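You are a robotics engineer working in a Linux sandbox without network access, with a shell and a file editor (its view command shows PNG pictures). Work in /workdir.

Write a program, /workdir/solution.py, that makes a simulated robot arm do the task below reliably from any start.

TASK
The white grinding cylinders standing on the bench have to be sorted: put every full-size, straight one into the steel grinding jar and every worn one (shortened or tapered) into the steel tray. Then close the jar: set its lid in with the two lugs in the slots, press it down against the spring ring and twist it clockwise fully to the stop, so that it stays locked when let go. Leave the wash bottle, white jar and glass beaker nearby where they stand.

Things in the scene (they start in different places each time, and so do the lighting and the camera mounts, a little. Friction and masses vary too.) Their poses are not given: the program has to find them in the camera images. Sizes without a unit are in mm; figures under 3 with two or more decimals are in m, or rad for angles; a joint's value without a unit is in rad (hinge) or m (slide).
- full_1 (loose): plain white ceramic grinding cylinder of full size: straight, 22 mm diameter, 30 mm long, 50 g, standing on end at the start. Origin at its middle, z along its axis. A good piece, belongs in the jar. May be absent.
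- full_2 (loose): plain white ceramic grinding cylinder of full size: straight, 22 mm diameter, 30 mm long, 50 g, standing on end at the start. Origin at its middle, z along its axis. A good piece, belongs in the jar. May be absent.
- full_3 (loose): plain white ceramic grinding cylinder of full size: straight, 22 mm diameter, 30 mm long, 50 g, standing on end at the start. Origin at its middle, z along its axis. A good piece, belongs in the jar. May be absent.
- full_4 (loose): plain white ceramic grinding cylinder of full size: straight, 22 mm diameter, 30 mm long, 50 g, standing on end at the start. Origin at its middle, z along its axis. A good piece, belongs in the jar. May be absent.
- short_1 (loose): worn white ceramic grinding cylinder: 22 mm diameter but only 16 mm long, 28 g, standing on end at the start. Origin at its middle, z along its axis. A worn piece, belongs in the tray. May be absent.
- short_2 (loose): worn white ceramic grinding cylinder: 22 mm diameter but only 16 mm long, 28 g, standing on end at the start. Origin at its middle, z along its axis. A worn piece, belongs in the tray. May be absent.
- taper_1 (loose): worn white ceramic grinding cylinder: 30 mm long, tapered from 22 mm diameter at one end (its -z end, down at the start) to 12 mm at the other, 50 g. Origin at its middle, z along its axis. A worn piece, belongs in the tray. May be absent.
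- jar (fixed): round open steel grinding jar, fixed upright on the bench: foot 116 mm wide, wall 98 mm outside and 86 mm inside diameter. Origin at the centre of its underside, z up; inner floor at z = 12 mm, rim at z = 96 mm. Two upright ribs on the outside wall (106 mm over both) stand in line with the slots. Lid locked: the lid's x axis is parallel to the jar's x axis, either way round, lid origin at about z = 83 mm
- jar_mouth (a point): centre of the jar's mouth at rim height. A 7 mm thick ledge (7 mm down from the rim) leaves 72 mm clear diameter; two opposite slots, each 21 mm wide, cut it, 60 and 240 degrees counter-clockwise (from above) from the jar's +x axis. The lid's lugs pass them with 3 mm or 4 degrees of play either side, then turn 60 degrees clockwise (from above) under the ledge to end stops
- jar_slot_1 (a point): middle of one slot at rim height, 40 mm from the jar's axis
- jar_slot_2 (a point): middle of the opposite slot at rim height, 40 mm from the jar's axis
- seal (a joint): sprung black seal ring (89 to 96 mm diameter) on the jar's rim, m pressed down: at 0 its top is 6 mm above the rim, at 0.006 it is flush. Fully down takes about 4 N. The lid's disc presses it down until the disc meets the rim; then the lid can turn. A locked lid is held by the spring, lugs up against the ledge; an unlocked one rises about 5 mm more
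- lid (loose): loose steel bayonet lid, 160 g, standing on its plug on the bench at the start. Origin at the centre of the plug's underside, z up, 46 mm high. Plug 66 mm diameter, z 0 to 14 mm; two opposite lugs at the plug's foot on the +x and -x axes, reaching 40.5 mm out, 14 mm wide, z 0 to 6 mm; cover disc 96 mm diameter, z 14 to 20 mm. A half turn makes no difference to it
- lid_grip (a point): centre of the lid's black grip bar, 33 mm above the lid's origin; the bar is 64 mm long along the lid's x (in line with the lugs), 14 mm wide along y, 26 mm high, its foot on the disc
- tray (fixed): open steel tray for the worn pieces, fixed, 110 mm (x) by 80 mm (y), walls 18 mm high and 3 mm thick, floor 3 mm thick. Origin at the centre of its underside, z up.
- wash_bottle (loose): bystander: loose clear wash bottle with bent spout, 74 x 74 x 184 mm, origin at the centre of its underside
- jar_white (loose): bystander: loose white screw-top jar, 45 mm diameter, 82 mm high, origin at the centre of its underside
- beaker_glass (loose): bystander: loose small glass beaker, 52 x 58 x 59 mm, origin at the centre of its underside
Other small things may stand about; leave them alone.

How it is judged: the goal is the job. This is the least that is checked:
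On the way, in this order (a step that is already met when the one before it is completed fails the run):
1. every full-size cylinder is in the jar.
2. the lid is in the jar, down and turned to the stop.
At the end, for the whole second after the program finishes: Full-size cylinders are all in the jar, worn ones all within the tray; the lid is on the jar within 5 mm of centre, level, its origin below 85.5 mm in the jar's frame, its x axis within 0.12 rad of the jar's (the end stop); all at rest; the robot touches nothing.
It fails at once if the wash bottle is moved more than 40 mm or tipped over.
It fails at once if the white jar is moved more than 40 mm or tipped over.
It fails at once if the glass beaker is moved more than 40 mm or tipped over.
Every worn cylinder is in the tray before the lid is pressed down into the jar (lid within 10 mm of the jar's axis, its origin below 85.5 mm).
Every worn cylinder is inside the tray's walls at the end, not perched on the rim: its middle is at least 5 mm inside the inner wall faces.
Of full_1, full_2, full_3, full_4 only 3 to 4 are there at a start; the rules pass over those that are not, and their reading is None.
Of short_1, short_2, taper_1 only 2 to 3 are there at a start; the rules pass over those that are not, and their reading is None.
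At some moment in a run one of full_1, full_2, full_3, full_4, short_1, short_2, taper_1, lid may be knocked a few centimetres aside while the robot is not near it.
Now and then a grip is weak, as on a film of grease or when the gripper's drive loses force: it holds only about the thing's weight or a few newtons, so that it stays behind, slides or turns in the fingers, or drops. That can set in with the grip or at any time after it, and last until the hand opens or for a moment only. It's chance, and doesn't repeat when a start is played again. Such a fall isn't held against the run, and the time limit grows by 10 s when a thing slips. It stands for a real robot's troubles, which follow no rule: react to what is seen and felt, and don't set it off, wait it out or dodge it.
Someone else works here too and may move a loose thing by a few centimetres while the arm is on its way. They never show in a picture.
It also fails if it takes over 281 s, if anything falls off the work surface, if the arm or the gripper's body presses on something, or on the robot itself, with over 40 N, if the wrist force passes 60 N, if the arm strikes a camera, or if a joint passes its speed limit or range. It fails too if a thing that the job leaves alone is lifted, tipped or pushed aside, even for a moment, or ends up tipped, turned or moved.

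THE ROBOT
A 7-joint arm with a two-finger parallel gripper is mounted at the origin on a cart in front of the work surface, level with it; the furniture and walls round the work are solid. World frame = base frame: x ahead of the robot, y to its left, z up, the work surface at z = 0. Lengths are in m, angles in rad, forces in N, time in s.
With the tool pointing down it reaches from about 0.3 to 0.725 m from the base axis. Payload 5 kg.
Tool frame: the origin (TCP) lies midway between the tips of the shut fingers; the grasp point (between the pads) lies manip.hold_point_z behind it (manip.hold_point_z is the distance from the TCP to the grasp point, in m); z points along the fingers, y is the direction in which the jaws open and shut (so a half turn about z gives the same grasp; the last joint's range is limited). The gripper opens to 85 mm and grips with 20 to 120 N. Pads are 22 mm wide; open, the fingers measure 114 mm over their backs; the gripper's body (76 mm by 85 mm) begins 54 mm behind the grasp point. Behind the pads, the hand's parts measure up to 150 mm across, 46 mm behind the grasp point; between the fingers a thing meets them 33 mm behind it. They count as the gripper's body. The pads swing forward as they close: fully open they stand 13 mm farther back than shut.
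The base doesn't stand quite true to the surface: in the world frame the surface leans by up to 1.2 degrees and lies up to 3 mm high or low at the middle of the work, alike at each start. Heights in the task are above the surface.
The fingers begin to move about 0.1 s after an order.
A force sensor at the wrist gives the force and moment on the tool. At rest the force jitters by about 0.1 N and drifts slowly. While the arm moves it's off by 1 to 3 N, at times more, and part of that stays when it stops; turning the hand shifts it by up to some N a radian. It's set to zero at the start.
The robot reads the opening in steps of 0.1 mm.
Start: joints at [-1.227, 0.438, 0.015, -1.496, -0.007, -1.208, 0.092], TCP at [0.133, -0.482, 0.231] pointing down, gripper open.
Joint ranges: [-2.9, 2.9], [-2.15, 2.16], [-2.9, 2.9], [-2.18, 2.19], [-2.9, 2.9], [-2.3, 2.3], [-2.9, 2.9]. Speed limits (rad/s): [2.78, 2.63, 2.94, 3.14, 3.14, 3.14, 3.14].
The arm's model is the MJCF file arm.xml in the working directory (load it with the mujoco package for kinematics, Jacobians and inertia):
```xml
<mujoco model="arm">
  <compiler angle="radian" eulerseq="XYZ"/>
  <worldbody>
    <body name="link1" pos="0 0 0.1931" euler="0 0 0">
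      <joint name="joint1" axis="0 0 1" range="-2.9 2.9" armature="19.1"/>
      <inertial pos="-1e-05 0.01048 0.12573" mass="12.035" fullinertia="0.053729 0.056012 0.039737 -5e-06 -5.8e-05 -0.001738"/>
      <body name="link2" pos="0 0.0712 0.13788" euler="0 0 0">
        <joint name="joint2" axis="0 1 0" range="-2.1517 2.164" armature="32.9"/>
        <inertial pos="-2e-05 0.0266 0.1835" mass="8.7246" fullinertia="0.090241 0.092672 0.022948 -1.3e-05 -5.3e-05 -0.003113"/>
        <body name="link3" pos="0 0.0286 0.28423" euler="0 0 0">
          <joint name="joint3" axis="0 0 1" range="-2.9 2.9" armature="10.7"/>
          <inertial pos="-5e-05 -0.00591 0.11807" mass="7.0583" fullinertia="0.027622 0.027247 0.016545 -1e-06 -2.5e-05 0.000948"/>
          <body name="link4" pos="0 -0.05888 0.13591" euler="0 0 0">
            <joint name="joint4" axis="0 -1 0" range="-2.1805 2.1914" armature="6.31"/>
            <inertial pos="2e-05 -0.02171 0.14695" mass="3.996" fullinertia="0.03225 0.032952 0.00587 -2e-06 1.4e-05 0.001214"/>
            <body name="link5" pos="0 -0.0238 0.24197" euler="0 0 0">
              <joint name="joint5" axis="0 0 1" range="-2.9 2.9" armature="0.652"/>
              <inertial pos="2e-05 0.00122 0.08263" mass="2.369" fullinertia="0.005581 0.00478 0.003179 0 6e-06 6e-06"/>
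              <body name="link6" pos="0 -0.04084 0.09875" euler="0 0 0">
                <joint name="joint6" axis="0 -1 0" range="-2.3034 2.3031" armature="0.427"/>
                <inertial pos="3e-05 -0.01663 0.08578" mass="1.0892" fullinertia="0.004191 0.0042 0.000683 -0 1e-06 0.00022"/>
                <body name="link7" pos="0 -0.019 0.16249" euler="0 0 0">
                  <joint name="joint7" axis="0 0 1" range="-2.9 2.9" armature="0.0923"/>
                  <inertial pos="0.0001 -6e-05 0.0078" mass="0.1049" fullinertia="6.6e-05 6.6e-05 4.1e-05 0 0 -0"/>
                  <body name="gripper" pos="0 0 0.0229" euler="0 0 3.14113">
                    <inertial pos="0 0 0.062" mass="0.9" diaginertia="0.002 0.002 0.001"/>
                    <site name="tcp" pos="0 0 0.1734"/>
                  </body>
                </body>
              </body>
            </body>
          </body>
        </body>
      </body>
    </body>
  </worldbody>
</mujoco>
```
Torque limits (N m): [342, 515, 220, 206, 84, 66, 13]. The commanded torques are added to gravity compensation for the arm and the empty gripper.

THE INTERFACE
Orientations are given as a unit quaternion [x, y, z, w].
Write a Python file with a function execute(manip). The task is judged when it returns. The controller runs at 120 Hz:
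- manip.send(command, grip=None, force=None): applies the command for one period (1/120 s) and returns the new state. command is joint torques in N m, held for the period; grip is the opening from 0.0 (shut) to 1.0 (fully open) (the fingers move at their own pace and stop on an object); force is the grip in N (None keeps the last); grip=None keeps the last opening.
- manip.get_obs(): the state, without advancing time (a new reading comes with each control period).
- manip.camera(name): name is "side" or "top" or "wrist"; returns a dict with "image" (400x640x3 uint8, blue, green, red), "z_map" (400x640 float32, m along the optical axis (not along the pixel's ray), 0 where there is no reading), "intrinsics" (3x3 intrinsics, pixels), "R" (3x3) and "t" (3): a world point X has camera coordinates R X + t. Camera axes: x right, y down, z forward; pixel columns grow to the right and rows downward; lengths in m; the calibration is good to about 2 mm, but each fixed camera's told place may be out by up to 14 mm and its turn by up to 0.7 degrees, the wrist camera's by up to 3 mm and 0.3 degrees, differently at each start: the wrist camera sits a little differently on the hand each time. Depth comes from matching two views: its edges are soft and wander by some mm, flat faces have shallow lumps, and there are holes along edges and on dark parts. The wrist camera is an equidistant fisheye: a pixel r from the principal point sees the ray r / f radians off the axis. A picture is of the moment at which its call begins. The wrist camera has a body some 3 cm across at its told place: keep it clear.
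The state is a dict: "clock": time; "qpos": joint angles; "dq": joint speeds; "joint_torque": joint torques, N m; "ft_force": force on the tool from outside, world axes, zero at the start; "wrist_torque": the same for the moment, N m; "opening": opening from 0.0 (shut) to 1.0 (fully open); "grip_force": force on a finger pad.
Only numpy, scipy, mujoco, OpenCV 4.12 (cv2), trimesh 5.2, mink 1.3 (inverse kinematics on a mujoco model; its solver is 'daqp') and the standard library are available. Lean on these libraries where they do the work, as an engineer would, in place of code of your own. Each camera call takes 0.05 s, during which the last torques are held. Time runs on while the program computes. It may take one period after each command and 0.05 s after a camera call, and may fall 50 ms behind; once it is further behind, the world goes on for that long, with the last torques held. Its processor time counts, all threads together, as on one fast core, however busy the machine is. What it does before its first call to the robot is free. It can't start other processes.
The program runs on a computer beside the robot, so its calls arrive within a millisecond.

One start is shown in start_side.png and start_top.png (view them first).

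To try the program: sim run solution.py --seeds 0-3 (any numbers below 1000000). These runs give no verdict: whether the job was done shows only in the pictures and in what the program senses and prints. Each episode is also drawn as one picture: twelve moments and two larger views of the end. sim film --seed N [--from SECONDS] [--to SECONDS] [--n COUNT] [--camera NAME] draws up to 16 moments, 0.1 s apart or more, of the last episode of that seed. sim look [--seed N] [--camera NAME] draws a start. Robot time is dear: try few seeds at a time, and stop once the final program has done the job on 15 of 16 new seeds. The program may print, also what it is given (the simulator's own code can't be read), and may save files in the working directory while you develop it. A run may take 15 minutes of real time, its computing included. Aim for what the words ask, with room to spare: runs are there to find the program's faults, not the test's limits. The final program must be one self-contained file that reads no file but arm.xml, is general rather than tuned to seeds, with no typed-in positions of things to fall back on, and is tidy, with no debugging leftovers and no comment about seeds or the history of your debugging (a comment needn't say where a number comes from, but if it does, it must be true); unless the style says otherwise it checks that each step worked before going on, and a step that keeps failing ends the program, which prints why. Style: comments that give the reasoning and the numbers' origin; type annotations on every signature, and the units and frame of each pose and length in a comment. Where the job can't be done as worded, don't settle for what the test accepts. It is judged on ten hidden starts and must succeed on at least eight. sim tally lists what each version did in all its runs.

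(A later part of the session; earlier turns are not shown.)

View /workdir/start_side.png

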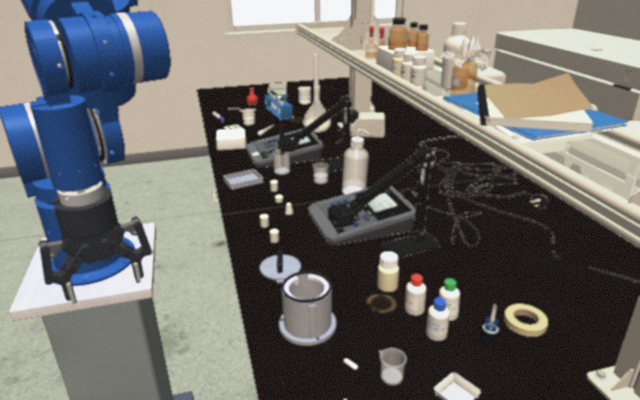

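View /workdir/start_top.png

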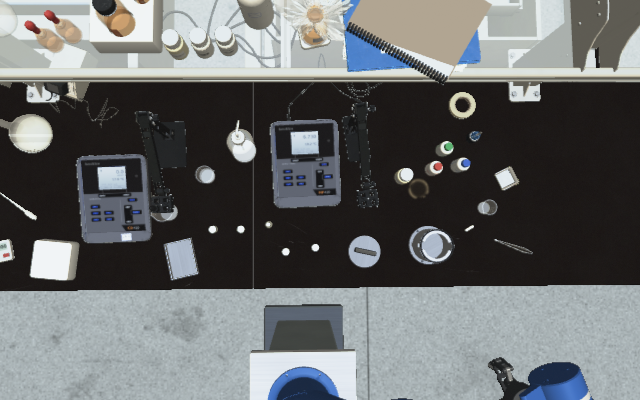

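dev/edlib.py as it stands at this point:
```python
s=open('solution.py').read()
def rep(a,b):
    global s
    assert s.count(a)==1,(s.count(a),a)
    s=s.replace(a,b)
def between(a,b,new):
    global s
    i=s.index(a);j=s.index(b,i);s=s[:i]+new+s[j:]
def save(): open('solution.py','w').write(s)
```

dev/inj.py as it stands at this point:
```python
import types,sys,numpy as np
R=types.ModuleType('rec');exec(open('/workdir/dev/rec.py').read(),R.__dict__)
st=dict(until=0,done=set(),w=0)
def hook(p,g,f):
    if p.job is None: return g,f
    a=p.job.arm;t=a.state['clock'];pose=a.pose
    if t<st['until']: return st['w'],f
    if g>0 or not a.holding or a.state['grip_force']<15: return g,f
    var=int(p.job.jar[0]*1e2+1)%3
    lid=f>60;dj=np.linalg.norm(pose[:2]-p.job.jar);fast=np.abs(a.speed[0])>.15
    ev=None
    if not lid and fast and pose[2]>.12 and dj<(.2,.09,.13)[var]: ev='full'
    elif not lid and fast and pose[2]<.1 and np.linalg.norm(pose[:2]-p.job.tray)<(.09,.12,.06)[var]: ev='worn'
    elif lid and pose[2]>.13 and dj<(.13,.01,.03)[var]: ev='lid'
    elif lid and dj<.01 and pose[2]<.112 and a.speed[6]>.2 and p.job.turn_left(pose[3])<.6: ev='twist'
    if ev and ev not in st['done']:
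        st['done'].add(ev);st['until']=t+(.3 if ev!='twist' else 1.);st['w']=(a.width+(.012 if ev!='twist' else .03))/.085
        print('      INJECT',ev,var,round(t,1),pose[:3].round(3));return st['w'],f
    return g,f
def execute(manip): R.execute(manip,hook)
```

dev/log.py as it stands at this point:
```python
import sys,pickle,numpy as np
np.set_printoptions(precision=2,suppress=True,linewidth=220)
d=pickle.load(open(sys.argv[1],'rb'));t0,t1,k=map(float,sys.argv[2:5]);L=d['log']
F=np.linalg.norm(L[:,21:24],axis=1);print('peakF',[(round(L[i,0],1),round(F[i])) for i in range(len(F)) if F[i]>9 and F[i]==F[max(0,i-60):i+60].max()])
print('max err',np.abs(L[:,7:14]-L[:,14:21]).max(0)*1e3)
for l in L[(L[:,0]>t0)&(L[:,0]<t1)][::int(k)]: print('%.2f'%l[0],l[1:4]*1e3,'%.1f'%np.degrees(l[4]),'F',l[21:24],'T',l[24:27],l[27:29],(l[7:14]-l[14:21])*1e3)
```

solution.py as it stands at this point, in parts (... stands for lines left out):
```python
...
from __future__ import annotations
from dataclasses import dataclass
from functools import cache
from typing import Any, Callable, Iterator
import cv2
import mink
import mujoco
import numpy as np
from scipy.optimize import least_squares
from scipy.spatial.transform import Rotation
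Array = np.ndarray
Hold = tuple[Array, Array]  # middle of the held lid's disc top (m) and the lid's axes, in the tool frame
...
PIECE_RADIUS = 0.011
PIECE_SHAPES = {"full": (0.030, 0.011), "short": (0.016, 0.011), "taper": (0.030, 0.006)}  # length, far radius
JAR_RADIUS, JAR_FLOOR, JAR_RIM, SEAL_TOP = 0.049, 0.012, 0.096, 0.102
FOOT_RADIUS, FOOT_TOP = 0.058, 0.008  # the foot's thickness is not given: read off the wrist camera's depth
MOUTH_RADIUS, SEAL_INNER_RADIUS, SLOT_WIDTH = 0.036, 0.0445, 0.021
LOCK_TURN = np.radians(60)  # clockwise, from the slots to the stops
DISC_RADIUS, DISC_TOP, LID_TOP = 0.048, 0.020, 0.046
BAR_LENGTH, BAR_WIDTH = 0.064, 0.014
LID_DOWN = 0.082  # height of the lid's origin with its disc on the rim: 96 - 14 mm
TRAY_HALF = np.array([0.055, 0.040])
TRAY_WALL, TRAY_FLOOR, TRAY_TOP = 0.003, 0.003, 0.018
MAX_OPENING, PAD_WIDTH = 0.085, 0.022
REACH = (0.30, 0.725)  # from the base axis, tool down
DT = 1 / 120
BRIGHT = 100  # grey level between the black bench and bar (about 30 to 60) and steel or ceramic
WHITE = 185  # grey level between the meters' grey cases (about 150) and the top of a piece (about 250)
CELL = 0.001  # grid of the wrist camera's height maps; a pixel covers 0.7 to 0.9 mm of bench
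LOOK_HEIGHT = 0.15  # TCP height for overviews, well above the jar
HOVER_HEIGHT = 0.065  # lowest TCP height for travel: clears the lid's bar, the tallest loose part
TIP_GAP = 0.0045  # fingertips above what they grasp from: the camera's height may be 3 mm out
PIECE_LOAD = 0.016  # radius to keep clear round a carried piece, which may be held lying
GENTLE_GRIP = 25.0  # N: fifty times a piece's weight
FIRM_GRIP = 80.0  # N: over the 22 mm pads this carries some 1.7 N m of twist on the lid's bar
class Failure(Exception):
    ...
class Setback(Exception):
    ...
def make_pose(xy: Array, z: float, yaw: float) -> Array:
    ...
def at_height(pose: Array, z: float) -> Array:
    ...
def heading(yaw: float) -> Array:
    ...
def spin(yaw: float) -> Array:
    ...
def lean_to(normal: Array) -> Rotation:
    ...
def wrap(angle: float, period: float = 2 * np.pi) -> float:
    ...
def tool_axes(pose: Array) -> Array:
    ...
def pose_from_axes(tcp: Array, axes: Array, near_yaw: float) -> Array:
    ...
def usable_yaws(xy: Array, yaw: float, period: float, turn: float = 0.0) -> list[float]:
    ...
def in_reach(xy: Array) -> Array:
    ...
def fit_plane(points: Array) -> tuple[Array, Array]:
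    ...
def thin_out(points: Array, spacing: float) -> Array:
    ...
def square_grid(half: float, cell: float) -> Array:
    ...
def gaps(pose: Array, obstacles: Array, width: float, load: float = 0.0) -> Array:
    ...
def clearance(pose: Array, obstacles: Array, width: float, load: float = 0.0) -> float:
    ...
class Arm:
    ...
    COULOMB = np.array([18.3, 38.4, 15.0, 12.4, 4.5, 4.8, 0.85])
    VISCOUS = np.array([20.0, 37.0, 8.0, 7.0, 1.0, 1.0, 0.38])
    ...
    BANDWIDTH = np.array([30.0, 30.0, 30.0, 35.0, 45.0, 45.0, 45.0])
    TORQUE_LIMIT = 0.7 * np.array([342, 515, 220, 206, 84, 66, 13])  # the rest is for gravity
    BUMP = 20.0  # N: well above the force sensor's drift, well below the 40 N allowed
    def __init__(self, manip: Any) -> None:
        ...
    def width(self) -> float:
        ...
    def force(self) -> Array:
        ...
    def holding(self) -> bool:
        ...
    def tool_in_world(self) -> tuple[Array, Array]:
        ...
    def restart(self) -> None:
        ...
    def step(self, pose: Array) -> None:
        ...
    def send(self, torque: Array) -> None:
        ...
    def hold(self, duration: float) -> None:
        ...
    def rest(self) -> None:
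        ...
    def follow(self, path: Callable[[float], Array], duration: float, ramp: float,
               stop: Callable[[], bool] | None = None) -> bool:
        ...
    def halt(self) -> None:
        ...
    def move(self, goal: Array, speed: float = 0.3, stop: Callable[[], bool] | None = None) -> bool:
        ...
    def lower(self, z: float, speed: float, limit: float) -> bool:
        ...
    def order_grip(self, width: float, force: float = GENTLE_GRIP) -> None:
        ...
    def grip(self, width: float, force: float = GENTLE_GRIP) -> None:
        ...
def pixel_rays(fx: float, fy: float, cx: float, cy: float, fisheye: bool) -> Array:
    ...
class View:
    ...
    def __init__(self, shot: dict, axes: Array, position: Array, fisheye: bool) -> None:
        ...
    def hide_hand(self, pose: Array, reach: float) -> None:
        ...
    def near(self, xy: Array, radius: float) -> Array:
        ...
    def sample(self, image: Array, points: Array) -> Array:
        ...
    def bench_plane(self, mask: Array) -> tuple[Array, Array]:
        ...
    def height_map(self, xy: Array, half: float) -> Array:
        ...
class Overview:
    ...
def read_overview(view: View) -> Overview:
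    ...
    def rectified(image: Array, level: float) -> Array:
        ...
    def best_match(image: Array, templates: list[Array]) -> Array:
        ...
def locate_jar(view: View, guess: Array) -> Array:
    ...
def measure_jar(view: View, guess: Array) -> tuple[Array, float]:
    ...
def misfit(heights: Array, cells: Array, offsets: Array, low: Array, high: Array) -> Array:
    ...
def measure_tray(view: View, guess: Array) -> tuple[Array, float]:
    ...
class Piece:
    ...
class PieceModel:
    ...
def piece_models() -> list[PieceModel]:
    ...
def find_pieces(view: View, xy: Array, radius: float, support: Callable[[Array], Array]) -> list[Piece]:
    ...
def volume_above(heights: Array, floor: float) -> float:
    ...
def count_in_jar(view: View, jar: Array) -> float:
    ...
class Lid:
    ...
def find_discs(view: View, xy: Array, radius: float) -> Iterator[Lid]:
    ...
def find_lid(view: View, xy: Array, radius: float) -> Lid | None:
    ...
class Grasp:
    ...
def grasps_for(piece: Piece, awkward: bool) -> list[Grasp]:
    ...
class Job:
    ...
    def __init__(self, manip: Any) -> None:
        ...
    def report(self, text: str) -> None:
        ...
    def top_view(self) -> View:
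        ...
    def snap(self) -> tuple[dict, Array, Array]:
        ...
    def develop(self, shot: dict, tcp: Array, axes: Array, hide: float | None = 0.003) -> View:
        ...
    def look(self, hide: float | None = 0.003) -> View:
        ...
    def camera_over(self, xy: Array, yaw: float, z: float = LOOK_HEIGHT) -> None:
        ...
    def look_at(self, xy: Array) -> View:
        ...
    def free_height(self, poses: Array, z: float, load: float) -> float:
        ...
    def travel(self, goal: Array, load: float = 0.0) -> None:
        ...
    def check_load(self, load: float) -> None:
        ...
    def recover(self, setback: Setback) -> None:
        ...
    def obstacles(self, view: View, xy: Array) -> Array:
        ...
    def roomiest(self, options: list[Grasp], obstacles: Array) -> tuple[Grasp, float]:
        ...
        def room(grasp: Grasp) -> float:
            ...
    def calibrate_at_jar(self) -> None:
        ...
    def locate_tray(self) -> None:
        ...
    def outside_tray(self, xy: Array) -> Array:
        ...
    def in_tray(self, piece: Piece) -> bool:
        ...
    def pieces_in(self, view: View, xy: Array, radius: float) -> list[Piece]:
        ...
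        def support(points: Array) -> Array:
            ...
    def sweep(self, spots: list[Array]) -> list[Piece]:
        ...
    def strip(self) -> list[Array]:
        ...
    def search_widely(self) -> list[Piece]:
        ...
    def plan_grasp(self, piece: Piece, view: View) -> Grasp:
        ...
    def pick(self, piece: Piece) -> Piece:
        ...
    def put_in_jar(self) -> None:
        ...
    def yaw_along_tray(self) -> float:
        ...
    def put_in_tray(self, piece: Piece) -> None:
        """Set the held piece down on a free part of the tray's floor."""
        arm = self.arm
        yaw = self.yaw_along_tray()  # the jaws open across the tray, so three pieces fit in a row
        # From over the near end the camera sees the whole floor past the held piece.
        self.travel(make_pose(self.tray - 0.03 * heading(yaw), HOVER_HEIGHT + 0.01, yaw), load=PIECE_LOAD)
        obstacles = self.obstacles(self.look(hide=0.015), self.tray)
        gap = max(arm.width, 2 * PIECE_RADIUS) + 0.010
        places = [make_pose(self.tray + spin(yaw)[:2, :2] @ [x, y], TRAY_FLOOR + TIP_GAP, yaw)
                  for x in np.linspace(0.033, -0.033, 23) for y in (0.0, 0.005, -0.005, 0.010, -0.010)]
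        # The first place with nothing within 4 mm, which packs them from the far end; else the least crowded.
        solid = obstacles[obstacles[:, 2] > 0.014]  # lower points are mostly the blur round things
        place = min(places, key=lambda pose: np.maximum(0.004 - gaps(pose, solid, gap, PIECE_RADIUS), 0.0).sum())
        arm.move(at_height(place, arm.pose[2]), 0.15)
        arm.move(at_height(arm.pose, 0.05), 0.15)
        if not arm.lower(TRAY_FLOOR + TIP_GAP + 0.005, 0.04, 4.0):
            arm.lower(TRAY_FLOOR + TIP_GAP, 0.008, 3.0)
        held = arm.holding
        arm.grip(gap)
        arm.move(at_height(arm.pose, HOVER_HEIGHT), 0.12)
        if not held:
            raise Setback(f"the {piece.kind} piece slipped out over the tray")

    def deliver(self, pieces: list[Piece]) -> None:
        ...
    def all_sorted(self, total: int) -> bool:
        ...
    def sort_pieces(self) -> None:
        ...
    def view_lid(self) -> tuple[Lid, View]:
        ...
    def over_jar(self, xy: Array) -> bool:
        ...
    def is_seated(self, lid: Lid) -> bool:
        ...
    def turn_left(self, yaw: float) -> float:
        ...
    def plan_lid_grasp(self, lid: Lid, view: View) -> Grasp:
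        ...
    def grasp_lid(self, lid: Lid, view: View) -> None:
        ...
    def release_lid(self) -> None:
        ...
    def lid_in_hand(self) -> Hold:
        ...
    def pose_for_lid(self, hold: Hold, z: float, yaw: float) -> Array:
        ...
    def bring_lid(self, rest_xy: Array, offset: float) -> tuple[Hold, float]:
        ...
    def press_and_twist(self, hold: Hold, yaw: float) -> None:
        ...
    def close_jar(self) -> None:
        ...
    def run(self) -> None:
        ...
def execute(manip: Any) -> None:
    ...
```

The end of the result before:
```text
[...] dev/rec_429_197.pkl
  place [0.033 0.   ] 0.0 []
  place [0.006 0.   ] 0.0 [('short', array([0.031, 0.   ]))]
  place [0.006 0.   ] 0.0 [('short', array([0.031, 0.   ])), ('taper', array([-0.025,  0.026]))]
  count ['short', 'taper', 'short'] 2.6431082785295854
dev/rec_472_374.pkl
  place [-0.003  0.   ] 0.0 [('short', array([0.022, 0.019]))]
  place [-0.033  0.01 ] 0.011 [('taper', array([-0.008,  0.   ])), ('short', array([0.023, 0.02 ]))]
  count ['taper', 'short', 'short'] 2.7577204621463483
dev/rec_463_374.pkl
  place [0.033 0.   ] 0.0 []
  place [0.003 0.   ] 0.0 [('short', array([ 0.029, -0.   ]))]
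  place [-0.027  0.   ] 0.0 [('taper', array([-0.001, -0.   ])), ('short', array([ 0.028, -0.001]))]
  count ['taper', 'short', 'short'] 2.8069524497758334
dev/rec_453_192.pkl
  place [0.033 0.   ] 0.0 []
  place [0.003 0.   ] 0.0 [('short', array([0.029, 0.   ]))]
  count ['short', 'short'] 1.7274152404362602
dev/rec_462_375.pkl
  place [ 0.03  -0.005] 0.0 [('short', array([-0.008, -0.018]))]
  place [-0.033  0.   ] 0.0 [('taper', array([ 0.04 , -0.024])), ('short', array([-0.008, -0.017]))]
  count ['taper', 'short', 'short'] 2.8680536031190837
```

```bash
cd /workdir; cat > dev/ed11.py <<'E'
from edlib import *
rep("nothing within 4 mm","nothing within 5 mm")
rep("np.maximum(0.004 - gaps","np.maximum(0.005 - gaps")
rep("/ 7e-6))","/ 6.7e-6))")
save()
E
python dev/ed11.py; cat >> dev/inj.py <<'E'
_a=R.S.Job.all_sorted
def _f(self,total):
    r=_a(self,total)
    if 'wide' not in st['done'] and self.jar[1]>-.3: st['done'].add('wide');print('      INJECT miscount, real',r);return False
    return r
R.S.Job.all_sorted=_f
E
time sim run dev/inj.py --seeds 6,7,8,9
```

```text
seed 6: ran (186.37 s, 1.07 s of it while the program computed)
  peaks (forces smoothed over 0.04 s; joint_speed as a share of its limit): {'wrist_N': 11.57, 'joint_speed': 0.58}; upsets: ['full_1 knocked at 24.9 s']
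  printed:
       5.6 s  jar at [ 0.4389 -0.1964], slots at 14.9 deg
       8.7 s  tray at [0.415 0.347], heading 163 deg
      10.7 s  found: taper, full, full, short, full, full, short
      15.3 s  holding a taper piece from [0.526 0.268], 17.2 mm wide
          INJECT worn 2 17.2 [0.461 0.309 0.075]
      17.9 s  setback: it slipped out of the fingers
      22.0 s  holding a full piece from [0.455 0.217], 21.0 mm wide
          INJECT full 2 25.2 [ 0.45  -0.068  0.142]
      26.1 s  setback: it slipped out of the fingers
      31.5 s  holding a full piece from [0.538 0.179], 21.0 mm wide
      44.5 s  holding a full piece from [0.462 0.196], 21.0 mm wide
      56.3 s  holding a short piece from [0.528 0.101], 20.3 mm wide
      57.0 s  setback: it slipped out of the fingers
      61.7 s  holding a full piece from [0.449 0.062], 21.0 mm wide
      73.1 s  holding a short piece from [ 0.463 -0.025], 20.3 mm wide
      93.1 s  holding a short piece from [0.528 0.101], 20.3 mm wide
      93.8 s  setback: it slipped out of the fingers
     104.2 s  holding a full piece from [ 0.451 -0.108], 20.9 mm wide
     122.2 s  holding a short piece from [0.528 0.101], 20.3 mm wide
     142.1 s  3 pieces in the tray; 4 let go in the jar, 4.6 there by volume
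          INJECT miscount, real True
     155.0 s  3 pieces in the tray; 4 let go in the jar, 4.6 there by volume
          INJECT lid 2 162.8 [ 0.449 -0.225  0.152]
     165.3 s  setback: it slipped out of the fingers
     166.1 s  lid seen at 88.3 mm, 61.9 deg before the stop
     171.6 s  lid pressed to 82.7 mm with 10.8 N
          INJECT twist 2 173.1 [ 0.438 -0.195  0.107]
     173.4 s  twist met resistance 31.5 deg before the expected stop
     176.0 s  lid seen at 83.3 mm, 32.5 deg before the stop
     180.1 s  lid pressed to 82.6 mm with 9.5 N
     182.1 s  twist met resistance -1.3 deg before the expected stop
     184.9 s  lid seen at 83.3 mm, -0.6 deg before the stop
     184.9 s  done: pieces sorted, lid locked
    /workdir/dev/rec_438_196.pkl mount [ 0.0007 -0.0015  0.    ] bench [-2.0e-04 -6.6e-03  1.0e+00] [-0.     -0.      0.0038] topshift [-0.002  0.002]
seed 7: ran (164.32 s, 0.6 s of it while the program computed)
  peaks (forces smoothed over 0.04 s; joint_speed as a share of its limit): {'wrist_N': 15.99, 'joint_speed': 0.62}; upsets: ['full_4 knocked at 41.0 s']
  printed:
       5.3 s  jar at [ 0.472  -0.3632], slots at -38.2 deg
       8.8 s  tray at [0.431 0.354], heading 172 deg
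      10.6 s  found: short, full, full, full, taper
      15.0 s  holding a full piece from [0.521 0.266], 21.0 mm wide
          INJECT full 0 18.9 [ 0.493 -0.164  0.142]
      20.2 s  setback: it slipped out of the fingers
      26.2 s  holding a short piece from [0.456 0.224], 20.3 mm wide
          INJECT worn 0 27.9 [0.439 0.265 0.075]
      28.7 s  setback: it slipped out of the fingers
      32.9 s  holding a full piece from [0.525 0.183], 21.0 mm wide
      46.0 s  holding a full piece from [0.531 0.099], 21.0 mm wide
      58.5 s  holding a taper piece from [0.462 0.058], 17.2 mm wide
      80.0 s  holding a short piece from [0.413 0.265], 20.3 mm wide
     100.8 s  2 pieces in the tray; 2 let go in the jar, 2.0 there by volume
     107.4 s  holding a full piece from [ 0.633 -0.319], 29.8 mm wide
     126.0 s  2 pieces in the tray; 3 let go in the jar, 3.1 there by volume
          INJECT lid 0 133.3 [ 0.447 -0.236  0.153]
     135.5 s  setback: it slipped out of the fingers
     148.2 s  lid pressed to 81.8 mm with 9.8 N
          INJECT twist 0 149.6 [ 0.472 -0.362  0.107]
     149.9 s  twist met resistance 31.4 deg before the expected stop
     152.9 s  lid seen at 82.7 mm, 31.8 deg before the stop
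     157.5 s  lid pressed to 82.1 mm with 13.9 N
     159.5 s  twist met resistance -1.5 deg before the expected stop
     162.9 s  lid seen at 82.7 mm, -0.6 deg before the stop
     162.9 s  done: pieces sorted, lid locked
    /workdir/dev/rec_472_363.pkl mount [ 0.0005  0.0007 -0.    ] bench [-2.0e-04 -6.6e-03  1.0e+00] [-0.     -0.      0.0039] topshift [-0.005 -0.   ]
seed 8: ran (161.59 s, 0.72 s of it while the program computed)
  peaks (forces smoothed over 0.04 s; joint_speed as a share of its limit): {'wrist_N': 13.04, 'joint_speed': 0.59}; upsets: ['full_1 was moved 16 mm at 7.2 s', 'taper_1 knocked at 17.8 s']
  printed:
       5.7 s  jar at [ 0.4314 -0.1803], slots at -18.4 deg
       8.7 s  tray at [0.431 0.353], heading 170 deg
      10.8 s  found: short, taper, full, full, full, short
      15.2 s  holding a full piece from [0.449 0.223], 21.0 mm wide
          INJECT full 2 18.4 [ 0.443 -0.052  0.142]
      19.2 s  setback: it slipped out of the fingers
      25.6 s  holding a full piece from [0.53  0.103], 21.0 mm wide
      36.3 s  holding a short piece from [0.448 0.138], 20.3 mm wide
      37.0 s  setback: it slipped out of the fingers
      42.6 s  holding a full piece from [0.466 0.07 ], 21.0 mm wide
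      54.5 s  holding a short piece from [0.448 0.138], 20.3 mm wide
          INJECT worn 2 56.8 [0.415 0.296 0.075]
      62.7 s  setback: the short piece slipped out over the tray
      67.4 s  holding a short piece from [ 0.449 -0.023], 20.3 mm wide
      87.8 s  holding a taper piece from [0.533 0.244], 17.0 mm wide
     101.1 s  holding a full piece from [ 0.532 -0.002], 20.6 mm wide
     116.6 s  3 pieces in the tray; 3 let go in the jar, 3.5 there by volume
          INJECT miscount, real True
     129.4 s  3 pieces in the tray; 3 let go in the jar, 3.5 there by volume
          INJECT lid 2 137.1 [ 0.44  -0.209  0.153]
     139.6 s  setback: it slipped out of the fingers
     140.4 s  lid seen at 87.6 mm, 60.7 deg before the stop
     146.1 s  lid pressed to 82.0 mm with 10.2 N
          INJECT twist 2 147.5 [ 0.431 -0.179  0.107]
     147.8 s  twist met resistance 31.5 deg before the expected stop
     150.6 s  lid seen at 82.6 mm, 32.2 deg before the stop
     155.0 s  lid pressed to 82.0 mm with 9.2 N
     156.9 s  twist met resistance -1.1 deg before the expected stop
     160.1 s  lid seen at 82.6 mm, 0.3 deg before the stop
     160.1 s  done: pieces sorted, lid locked
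    /workdir/dev/rec_431_180.pkl mount [0.0015 0.0007 0.    ] bench [-3.0e-04 -6.7e-03  1.0e+00] [-0.     -0.      0.0044] topshift [-0.004  0.006]
seed 9: ran (174.26 s, 1.04 s of it while the program computed)
  peaks (forces smoothed over 0.04 s; joint_speed as a share of its limit): {'wrist_N': 16.58, 'joint_speed': 0.7}; upsets: ['full_1 was moved 22 mm at 8.2 s', 'lid knocked at 40.5 s']
  printed:
       5.6 s  jar at [ 0.4887 -0.3621], slots at -22.2 deg
       9.1 s  tray at [0.43 0.36], heading 164 deg
      11.3 s  found: taper, full, short, full, full, short, full
      16.5 s  holding a full piece from [0.464 0.23 ], 21.0 mm wide
          INJECT full 1 20.9 [ 0.493 -0.274  0.142]
      21.6 s  setback: it slipped out of the fingers
      27.6 s  holding a full piece from [0.54  0.253], 21.0 mm wide
      41.3 s  holding a taper piece from [0.461 0.15 ], 17.0 mm wide
          INJECT worn 1 43.2 [0.436 0.24  0.075]
      44.2 s  setback: it slipped out of the fingers
      48.5 s  holding a full piece from [0.518 0.163], 21.0 mm wide
      61.4 s  holding a short piece from [0.522 0.097], 20.3 mm wide
      74.3 s  holding a short piece from [0.459 0.051], 20.3 mm wide
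      87.5 s  holding a full piece from [ 0.463 -0.02 ], 21.0 mm wide
     106.8 s  holding a taper piece from [0.424 0.274], 17.6 mm wide
     124.7 s  holding a full piece from [ 0.526 -0.29 ], 24.8 mm wide
     142.0 s  3 pieces in the tray; 4 let go in the jar, 5.1 there by volume
          INJECT lid 1 149.9 [ 0.485 -0.354  0.153]
     152.3 s  setback: it slipped out of the fingers
     153.1 s  lid seen at 88.0 mm, 60.4 deg before the stop
     158.7 s  lid pressed to 82.3 mm with 12.3 N
          INJECT twist 1 160.1 [ 0.489 -0.363  0.107]
     160.4 s  twist met resistance 31.5 deg before the expected stop
     163.2 s  lid seen at 83.0 mm, 32.5 deg before the stop
     167.6 s  lid pressed to 82.4 mm with 12.3 N
     169.6 s  twist met resistance -1.1 deg before the expected stop
     172.8 s  lid seen at 83.0 mm, 0.3 deg before the stop
     172.8 s  done: pieces sorted, lid locked
    /workdir/dev/rec_488_362.pkl mount [ 0.0013 -0.0015 -0.    ] bench [-4.0e-04 -6.6e-03  1.0e+00] [-0.     -0.      0.0045] topshift [-0.009 -0.011]
seed 6 drawn, picture: /workdir/pics/film_24_6.png
seed 7 drawn, picture: /workdir/pics/film_24_7.png
seed 8 drawn, picture: /workdir/pics/film_24_8.png
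seed 9 drawn, picture: /workdir/pics/film_24_9.png
4 run

real	5m25.387s
user	0m0.052s
sys	0m0.000s
```

```bash
cd /workdir; python dev/log.py dev/rec_438_196.pkl 55.95 57.0 4 | cut -c1-100; python dev/log.py dev/rec_438_196.pkl 92.8 93.8 4 | cut -c1-100;python dev/log.py dev/rec_431_180.pkl 36 37 4 | cut -c1-100; python - <<'E'
import pickle,glob,numpy as np
for f in glob.glob('dev/rec_4*'):
    L=pickle.load(open(f,'rb'))['log'];w=L[:,27];g=L[:,28]
    idx=[i for i in range(20,len(L)-1) if g[i-15:i].min()>20 and g[i]<=20 and w[i+1]<w[i-1]+.6]
    print(f,[(round(float(L[i,0]),1),round(float(L[i,3]*1e3)),round(float(w[i-2]),1)) for i in idx])
E
```

```text
peakF [(np.float32(21.8), 11), (np.float32(31.4), 10), (np.float32(44.3), 9), (np.float32(56.2), 13)
max err [0.53 0.5  0.3  0.56 1.91 1.85 2.42]
55.96 [527.86 101.08   4.5 ] 0.0 F [-2.23 -0.37  0.16] T [-0.02  0.06 -0.04] [38.05  0.  ] [-0.02 -0
55.99 [527.86 101.08   4.5 ] 0.0 F [-2.2  -0.33  0.16] T [-0.02  0.08 -0.05] [38.05  0.  ] [-0.01 -0
56.03 [527.86 101.08   4.5 ] 0.0 F [-2.33 -0.31  0.15] T [-0.01  0.08 -0.05] [38.05  0.  ] [-0.02 -0
56.06 [527.86 101.08   4.5 ] 0.0 F [-2.28 -0.37  0.16] T [-0.03  0.07 -0.04] [37.41  0.  ] [-0.02 -0
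56.09 [527.86 101.08   4.5 ] 0.0 F [-2.2  -0.44  0.06] T [-0.01  0.08 -0.05] [33.32  0.  ] [-0.02 -0
56.12 [527.86 101.08   4.5 ] 0.0 F [-2.18 -0.33  0.13] T [-0.01  0.08 -0.06] [28.49  0.  ] [-0.02 -0
56.16 [527.86 101.08   4.5 ] 0.0 F [-2.31 -0.44  0.07] T [-0.01  0.08 -0.05] [23.54  0.  ] [-0.02 -0
56.19 [527.86 101.08   4.67] 0.0 F [-2.83 -0.5   4.2 ] T [-0.01  0.24 -0.07] [20.32 25.37] [-0.01 -0
56.22 [527.86 101.08   4.69] 0.0 F [-1.83 -0.08  3.51] T [ 0.06 -0.07 -0.06] [20.32 25.28] [-0.01 -0
56.26 [527.86 101.08   4.7 ] 0.0 F [-1.99 -0.43  1.41] T [-0.02  0.03 -0.06] [20.32 25.06] [-0.01 -0
56.29 [527.86 101.08   4.7 ] 0.0 F [-2.01 -0.37  1.31] T [-0.02  0.04 -0.05] [20.32 25.05] [-0.02 -0
56.33 [527.86 101.08   4.7 ] 0.0 F [-2.06 -0.42  1.27] T [-0.02  0.05 -0.04] [20.32 25.05] [-0.01 -0
56.36 [527.86 101.08   4.72] 0.0 F [-2.01 -0.43  1.35] T [-0.02  0.04 -0.06] [20.32 25.05] [-0.01 -0
56.39 [527.86 101.08   4.87] 0.0 F [-2.37 -0.29 -0.39] T [-0.02  0.08 -0.05] [20.32 24.95] [-0.02  0
56.42 [527.86 101.08   5.27] 0.0 F [-1.53  0.   -0.23] T [-0.01  0.01 -0.05] [21.39  6.03] [-0.01  0
56.46 [527.86 101.08   6.  ] 0.0 F [-2.11 -0.36 -0.08] T [-0.02  0.08 -0.06] [21.71  2.04] [-0.01  0
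56.49 [527.86 101.08   7.12] 0.0 F [-2.21 -0.11 -0.11] T [-0.02  0.09 -0.05] [21.71  0.92] [ 0.01  0
56.53 [527.86 101.08   8.6 ] 0.0 F [-2.16 -0.54 -0.08] T [-0.02  0.07 -0.05] [21.71  0.78] [ 0.03  0
56.56 [527.86 101.08  10.43] 0.0 F [-1.72 -0.46  0.15] T [-0.03  0.05 -0.06] [21.71  0.64] [ 0.05  0
56.59 [527.86 101.08  12.5 ] 0.0 F [-2.08 -0.2   0.21] T [-0.03  0.06 -0.06] [21.61  0.95] [ 0.08 -0
56.62 [527.86 101.08  14.7 ] 0.0 F [-1.79 -0.32  0.32] T [-0.03  0.06 -0.05] [21.28  0.91] [ 0.1  -0
56.66 [527.86 101.08  16.9 ] 0.0 F [-1.81 -0.24  0.4 ] T [-0.02  0.07 -0.05] [16.77  0.  ] [ 0.13 -0
56.69 [527.86 101.08  18.96] 0.0 F [-1.73 -0.31  0.76] T [-0.01  0.07 -0.04] [11.5  0. ] [ 0.15 -0.0
56.72 [527.86 101.08  20.79] 0.0 F [-1.42 -0.37  0.16] T [ 0.    0.06 -0.05] [6.13 0.  ] [ 0.18 -0.0
56.76 [527.86 101.08  22.28] 0.0 F [-1.63 -0.54  0.33] T [-0.01  0.05 -0.04] [1.18 0.  ] [ 0.19 -0. 
56.79 [527.86 101.08  23.39] 0.0 F [-1.63 -0.13  0.32] T [-0.01  0.07 -0.05] [0.11 0.  ] [ 0.21  0.0
56.83 [527.86 101.08  24.12] 0.0 F [-1.82 -0.35  0.24] T [-0.01  0.07 -0.06] [0. 0.] [ 0.22  0.03 -0
56.86 [527.86 101.08  24.52] 0.0 F [-1.81 -0.28  0.21] T [-0.01  0.05 -0.04] [0. 0.] [ 0.22  0.03 -0
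56.89 [527.86 101.08  24.67] 0.0 F [-2.08 -0.35  0.2 ] T [-0.01  0.06 -0.04] [0. 0.] [ 0.22  0.05 -0
56.92 [527.86 101.08  24.7 ] 0.0 F [-2.07 -0.38 -0.17] T [-0.    0.07 -0.04] [0. 0.] [ 0.22  0.11 -0
56.96 [527.86 101.08  24.7 ] 0.0 F [-2.03 -0.42  0.06] T [-0.03  0.05 -0.04] [0. 0.] [ 0.22  0.1  -0
56.99 [527.86 101.08  24.7 ] 0.0 F [-1.89 -0.45  0.02] T [-0.01  0.06 -0.04] [0. 0.] [ 0.22  0.1  -0
peakF [(np.float32(21.8), 11), (np.float32(31.4), 10), (np.float32(44.3), 9), (np.float32(56.2), 13)
max err [0.53 0.5  0.3  0.56 1.91 1.85 2.42]
92.81 [528.36 100.62   4.5 ] 0.0 F [-1.97 -0.11  0.14] T [-0.01  0.06 -0.05] [38.05  0.  ] [-0.01 -0
92.84 [528.36 100.62   4.5 ] 0.0 F [-1.92 -0.11  0.25] T [-0.01  0.06 -0.04] [36.66  0.  ] [-0.01 -0
92.88 [528.36 100.62   4.5 ] 0.0 F [-1.96 -0.06  0.04] T [-0.01  0.06 -0.05] [32.14  0.  ] [-0.01 -0
92.91 [528.36 100.62   4.5 ] 0.0 F [-1.94 -0.09  0.05] T [-0.01  0.06 -0.05] [27.2  0. ] [-0.01 -0.0
92.94 [528.36 100.62   4.5 ] 0.0 F [-1.97  0.62  0.43] T [ 0.15  0.07 -0.07] [22.25  0.44] [-0.01 -0
92.97 [528.36 100.62   4.68] 0.0 F [-2.68  0.05  0.06] T [-0.01  0.11 -0.05] [20.32 25.09] [-0.01 -0
93.01 [528.36 100.62   4.68] 0.0 F [-1.84 -0.09  2.29] T [ 0.03 -0.   -0.05] [20.32 25.23] [-0.01 -0
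93.04 [528.36 100.62   4.68] 0.0 F [-1.89 -0.17  1.63] T [-0.01  0.03 -0.06] [20.32 25.18] [-0.01 -0
93.07 [528.36 100.62   4.68] 0.0 F [-1.89 -0.19  1.46] T [-0.02  0.03 -0.05] [20.32 25.17] [-0.01 -0
93.11 [528.36 100.62   4.68] 0.0 F [-1.87 -0.13  1.47] T [-0.01  0.03 -0.05] [20.32 25.16] [-0.01 -0
93.14 [528.36 100.62   4.72] 0.0 F [-1.92 -0.19  1.42] T [-0.01  0.05 -0.07] [20.32 25.16] [-0.01  0
93.18 [528.36 100.62   4.93] 0.0 F [-2.25 -0.18 -0.85] T [-0.02  0.1  -0.05] [20.32 25.06] [-0.01  0
93.21 [528.36 100.62   5.4 ] 0.0 F [-1.6  -0.01 -0.44] T [ 0.01  0.02 -0.06] [20.96 13.82] [-0.01  0
93.24 [528.36 100.62   6.23] 0.0 F [-1.82 -0.44 -0.68] T [-0.02  0.07 -0.04] [21.5   5.36] [ 0.    0
93.28 [528.36 100.62   7.44] 0.0 F [-2.08 -0.46 -0.45] T [-0.02  0.07 -0.06] [21.82  0.99] [ 0.02  0
93.31 [528.36 100.62   9.01] 0.0 F [-1.71 -0.14 -0.05] T [-0.03  0.06 -0.06] [21.82  0.69] [ 0.04  0
93.34 [528.36 100.62  10.91] 0.0 F [-1.39  0.12  0.13] T [-0.01  0.06 -0.06] [21.71  0.51] [ 0.06  0
93.38 [528.36 100.62  13.02] 0.0 F [-1.71 -0.23  0.3 ] T [-0.02  0.06 -0.04] [21.61  0.67] [ 0.08  0
93.41 [528.36 100.62  15.23] 0.0 F [-1.79 -0.14  0.27] T [ 0.    0.06 -0.06] [21.07  0.  ] [ 0.11 -0
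93.44 [528.36 100.62  17.41] 0.0 F [-1.61 -0.3   0.31] T [-0.01  0.06 -0.05] [16.12  0.  ] [ 0.14 -0
93.47 [528.36 100.62  19.43] 0.0 F [-1.99 -0.06  0.42] T [-0.02  0.06 -0.06] [10.86  0.  ] [ 0.16 -0
93.51 [528.36 100.62  21.18] 0.0 F [-1.94 -0.39  0.38] T [-0.01  0.06 -0.06] [5.48 0.  ] [ 0.18 -0.0
93.54 [528.36 100.62  22.57] 0.0 F [-2.06 -0.41 -0.03] T [-0.01  0.06 -0.05] [0.86 0.  ] [ 0.2  -0. 
93.57 [528.36 100.62  23.59] 0.0 F [-1.9  -0.52 -0.18] T [-0.    0.06 -0.04] [0.11 0.  ] [ 0.21  0.0
93.61 [528.36 100.62  24.23] 0.0 F [-2.12 -0.29 -0.13] T [-0.    0.06 -0.04] [0. 0.] [ 0.22  0.02 -0
93.64 [528.36 100.62  24.56] 0.0 F [-2.08 -0.29 -0.05] T [-0.03  0.07 -0.04] [0. 0.] [ 0.22  0.03 -0
93.68 [528.36 100.62  24.67] 0.0 F [-1.9  -0.25  0.13] T [-0.01  0.04 -0.04] [0. 0.] [ 0.22  0.06 -0
93.71 [528.36 100.62  24.68] 0.0 F [-2.14 -0.37 -0.13] T [-0.01  0.05 -0.04] [0. 0.] [ 0.22  0.1  -0
93.74 [528.36 100.62  24.68] 0.0 F [-2.01 -0.33 -0.09] T [-0.02  0.06 -0.04] [0. 0.] [ 0.22  0.1  -0
93.78 [528.36 100.62  24.68] 0.0 F [-1.88 -0.33 -0.  ] T [-0.01  0.06 -0.05] [0. 0.] [ 0.22  0.09 -0
peakF [(np.float32(15.0), 10), (np.float32(25.5), 11), (np.float32(36.2), 12), (np.float32(42.5), 11
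max err [0.53 0.46 0.29 0.62 1.42 1.93 2.62]
36.01 [447.94 137.72   4.5 ] 0.0 F [2.6  0.42 0.16] T [-0.01 -0.   -0.03] [38.05  0.  ] [-0.05 -0.1 
36.04 [447.94 137.72   4.5 ] 0.0 F [2.66 0.29 0.13] T [-0.   -0.01 -0.04] [38.05  0.  ] [-0.04 -0.1 
36.08 [447.94 137.72   4.5 ] 0.0 F [2.72 0.35 0.1 ] T [-0.01  0.   -0.05] [37.41  0.  ] [-0.04 -0.1 
36.11 [447.94 137.72   4.5 ] 0.0 F [2.7  0.46 0.02] T [ 0.    0.01 -0.04] [33.32  0.  ] [-0.04 -0.1 
36.14 [447.94 137.72   4.5 ] 0.0 F [2.58 0.36 0.13] T [-0.01 -0.   -0.04] [28.49  0.  ] [-0.04 -0.1 
36.17 [447.94 137.72   4.5 ] 0.0 F [2.66 0.3  0.03] T [ 0.01 -0.01 -0.05] [23.54  0.  ] [-0.05 -0.1 
36.21 [447.94 137.72   4.65] 0.0 F [2.79 0.38 6.24] T [-0.01  0.08 -0.03] [20.32 25.42] [-0.05  0.05
36.24 [447.94 137.72   4.7 ] 0.0 F [3.33 0.82 2.42] T [ 0.08 -0.11 -0.04] [20.32 25.03] [-0.04 -0.  
36.28 [447.94 137.72   4.7 ] 0.0 F [2.85 0.29 0.87] T [-0.02 -0.04 -0.03] [20.32 24.86] [-0.04 -0.03
36.31 [447.94 137.72   4.7 ] 0.0 F [2.65 0.35 0.79] T [ 0.01 -0.01 -0.03] [20.32 24.86] [-0.04 -0.03
36.34 [447.94 137.72   4.7 ] 0.0 F [2.64 0.4  0.88] T [ 0.02 -0.01 -0.02] [20.32 24.87] [-0.04 -0.03
36.38 [447.94 137.72   4.72] 0.0 F [2.74 0.41 0.97] T [ 0.02 -0.01 -0.04] [20.32 24.87] [-0.04  0.02
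36.41 [447.94 137.72   4.87] 0.0 F [ 2.23 -0.01 -0.69] T [-0.    0.04 -0.04] [20.32 24.8 ] [-0.04  0
36.44 [447.94 137.72   5.27] 0.0 F [ 2.83  0.31 -0.51] T [ 0.02 -0.04 -0.03] [21.28  8.3 ] [-0.04  0
36.47 [447.94 137.72   6.01] 0.0 F [ 2.72  0.37 -0.81] T [-0.01 -0.01 -0.03] [21.5   3.87] [-0.03  0
36.51 [447.94 137.72   7.12] 0.0 F [ 2.32  0.22 -1.16] T [-0.    0.01 -0.03] [21.71  1.  ] [-0.02  0
36.54 [447.94 137.72   8.61] 0.0 F [ 2.43  0.18 -0.62] T [-0.02  0.   -0.03] [21.71  0.78] [ 0.01  0
36.58 [447.94 137.72  10.43] 0.0 F [ 2.29 -0.06 -0.42] T [-0.01 -0.   -0.03] [21.71  0.78] [ 0.03  0
36.61 [447.94 137.72  12.5 ] 0.0 F [ 2.47 -0.04 -0.14] T [-0.02  0.01 -0.03] [21.5   1.08] [ 0.06 -0
36.64 [447.94 137.72  14.7 ] 0.0 F [ 2.28  0.18 -0.01] T [ 0.   -0.01 -0.03] [20.53  0.  ] [ 0.09 -0
36.67 [447.94 137.72  16.9 ] 0.0 F [ 2.45 -0.17 -0.07] T [ 0.   -0.   -0.03] [15.16  0.  ] [ 0.12 -0
36.71 [447.94 137.72  18.97] 0.0 F [2.66 0.28 0.06] T [-0.01 -0.   -0.03] [9.78 0.  ] [ 0.15 -0.03 -
36.74 [447.94 137.72  20.79] 0.0 F [2.88 0.24 0.28] T [-0.    0.   -0.03] [4.41 0.  ] [ 0.17 -0.01 -
36.78 [447.94 137.72  22.28] 0.0 F [ 2.69 -0.09  0.13] T [ 0.   -0.   -0.02] [0.54 0.  ] [ 0.19 -0. 
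36.81 [447.94 137.72  23.39] 0.0 F [2.57 0.37 0.18] T [-0.    0.01 -0.03] [0.11 0.  ] [ 0.2   0.02 -
36.84 [447.94 137.72  24.12] 0.0 F [2.27 0.2  0.08] T [-0.02 -0.   -0.04] [0. 0.] [ 0.21  0.03 -0.07
36.88 [447.94 137.72  24.52] 0.0 F [2.42 0.18 0.15] T [ 0.   -0.01 -0.03] [0. 0.] [ 0.22  0.02 -0.07
36.91 [447.94 137.72  24.68] 0.0 F [2.31 0.25 0.24] T [-0.01  0.01 -0.02] [0. 0.] [ 0.22  0.04 -0.07
36.94 [447.94 137.72  24.7 ] 0.0 F [ 2.27  0.09 -0.04] T [ 0.01  0.01 -0.03] [0. 0.] [ 0.22  0.1  -0
36.97 [447.94 137.72  24.7 ] 0.0 F [2.45 0.21 0.03] T [-0.01 -0.   -0.03] [0. 0.] [ 0.22  0.09 -0.07
dev/rec_438_196.pkl []
dev/rec_472_363.pkl [(107.2, 10, 31.6)]
dev/rec_429_197.pkl []
dev/rec_442_198.pkl [(61.6, 5, 20.7)]
dev/rec_472_374.pkl [(17.1, 88, 21.0)]
dev/rec_463_374.pkl [(72.6, 142, 20.9), (143.3, 142, 13.2)]
dev/rec_453_192.pkl []
dev/rec_431_180.pkl []
dev/rec_462_375.pkl []
dev/rec_488_362.pkl []
```

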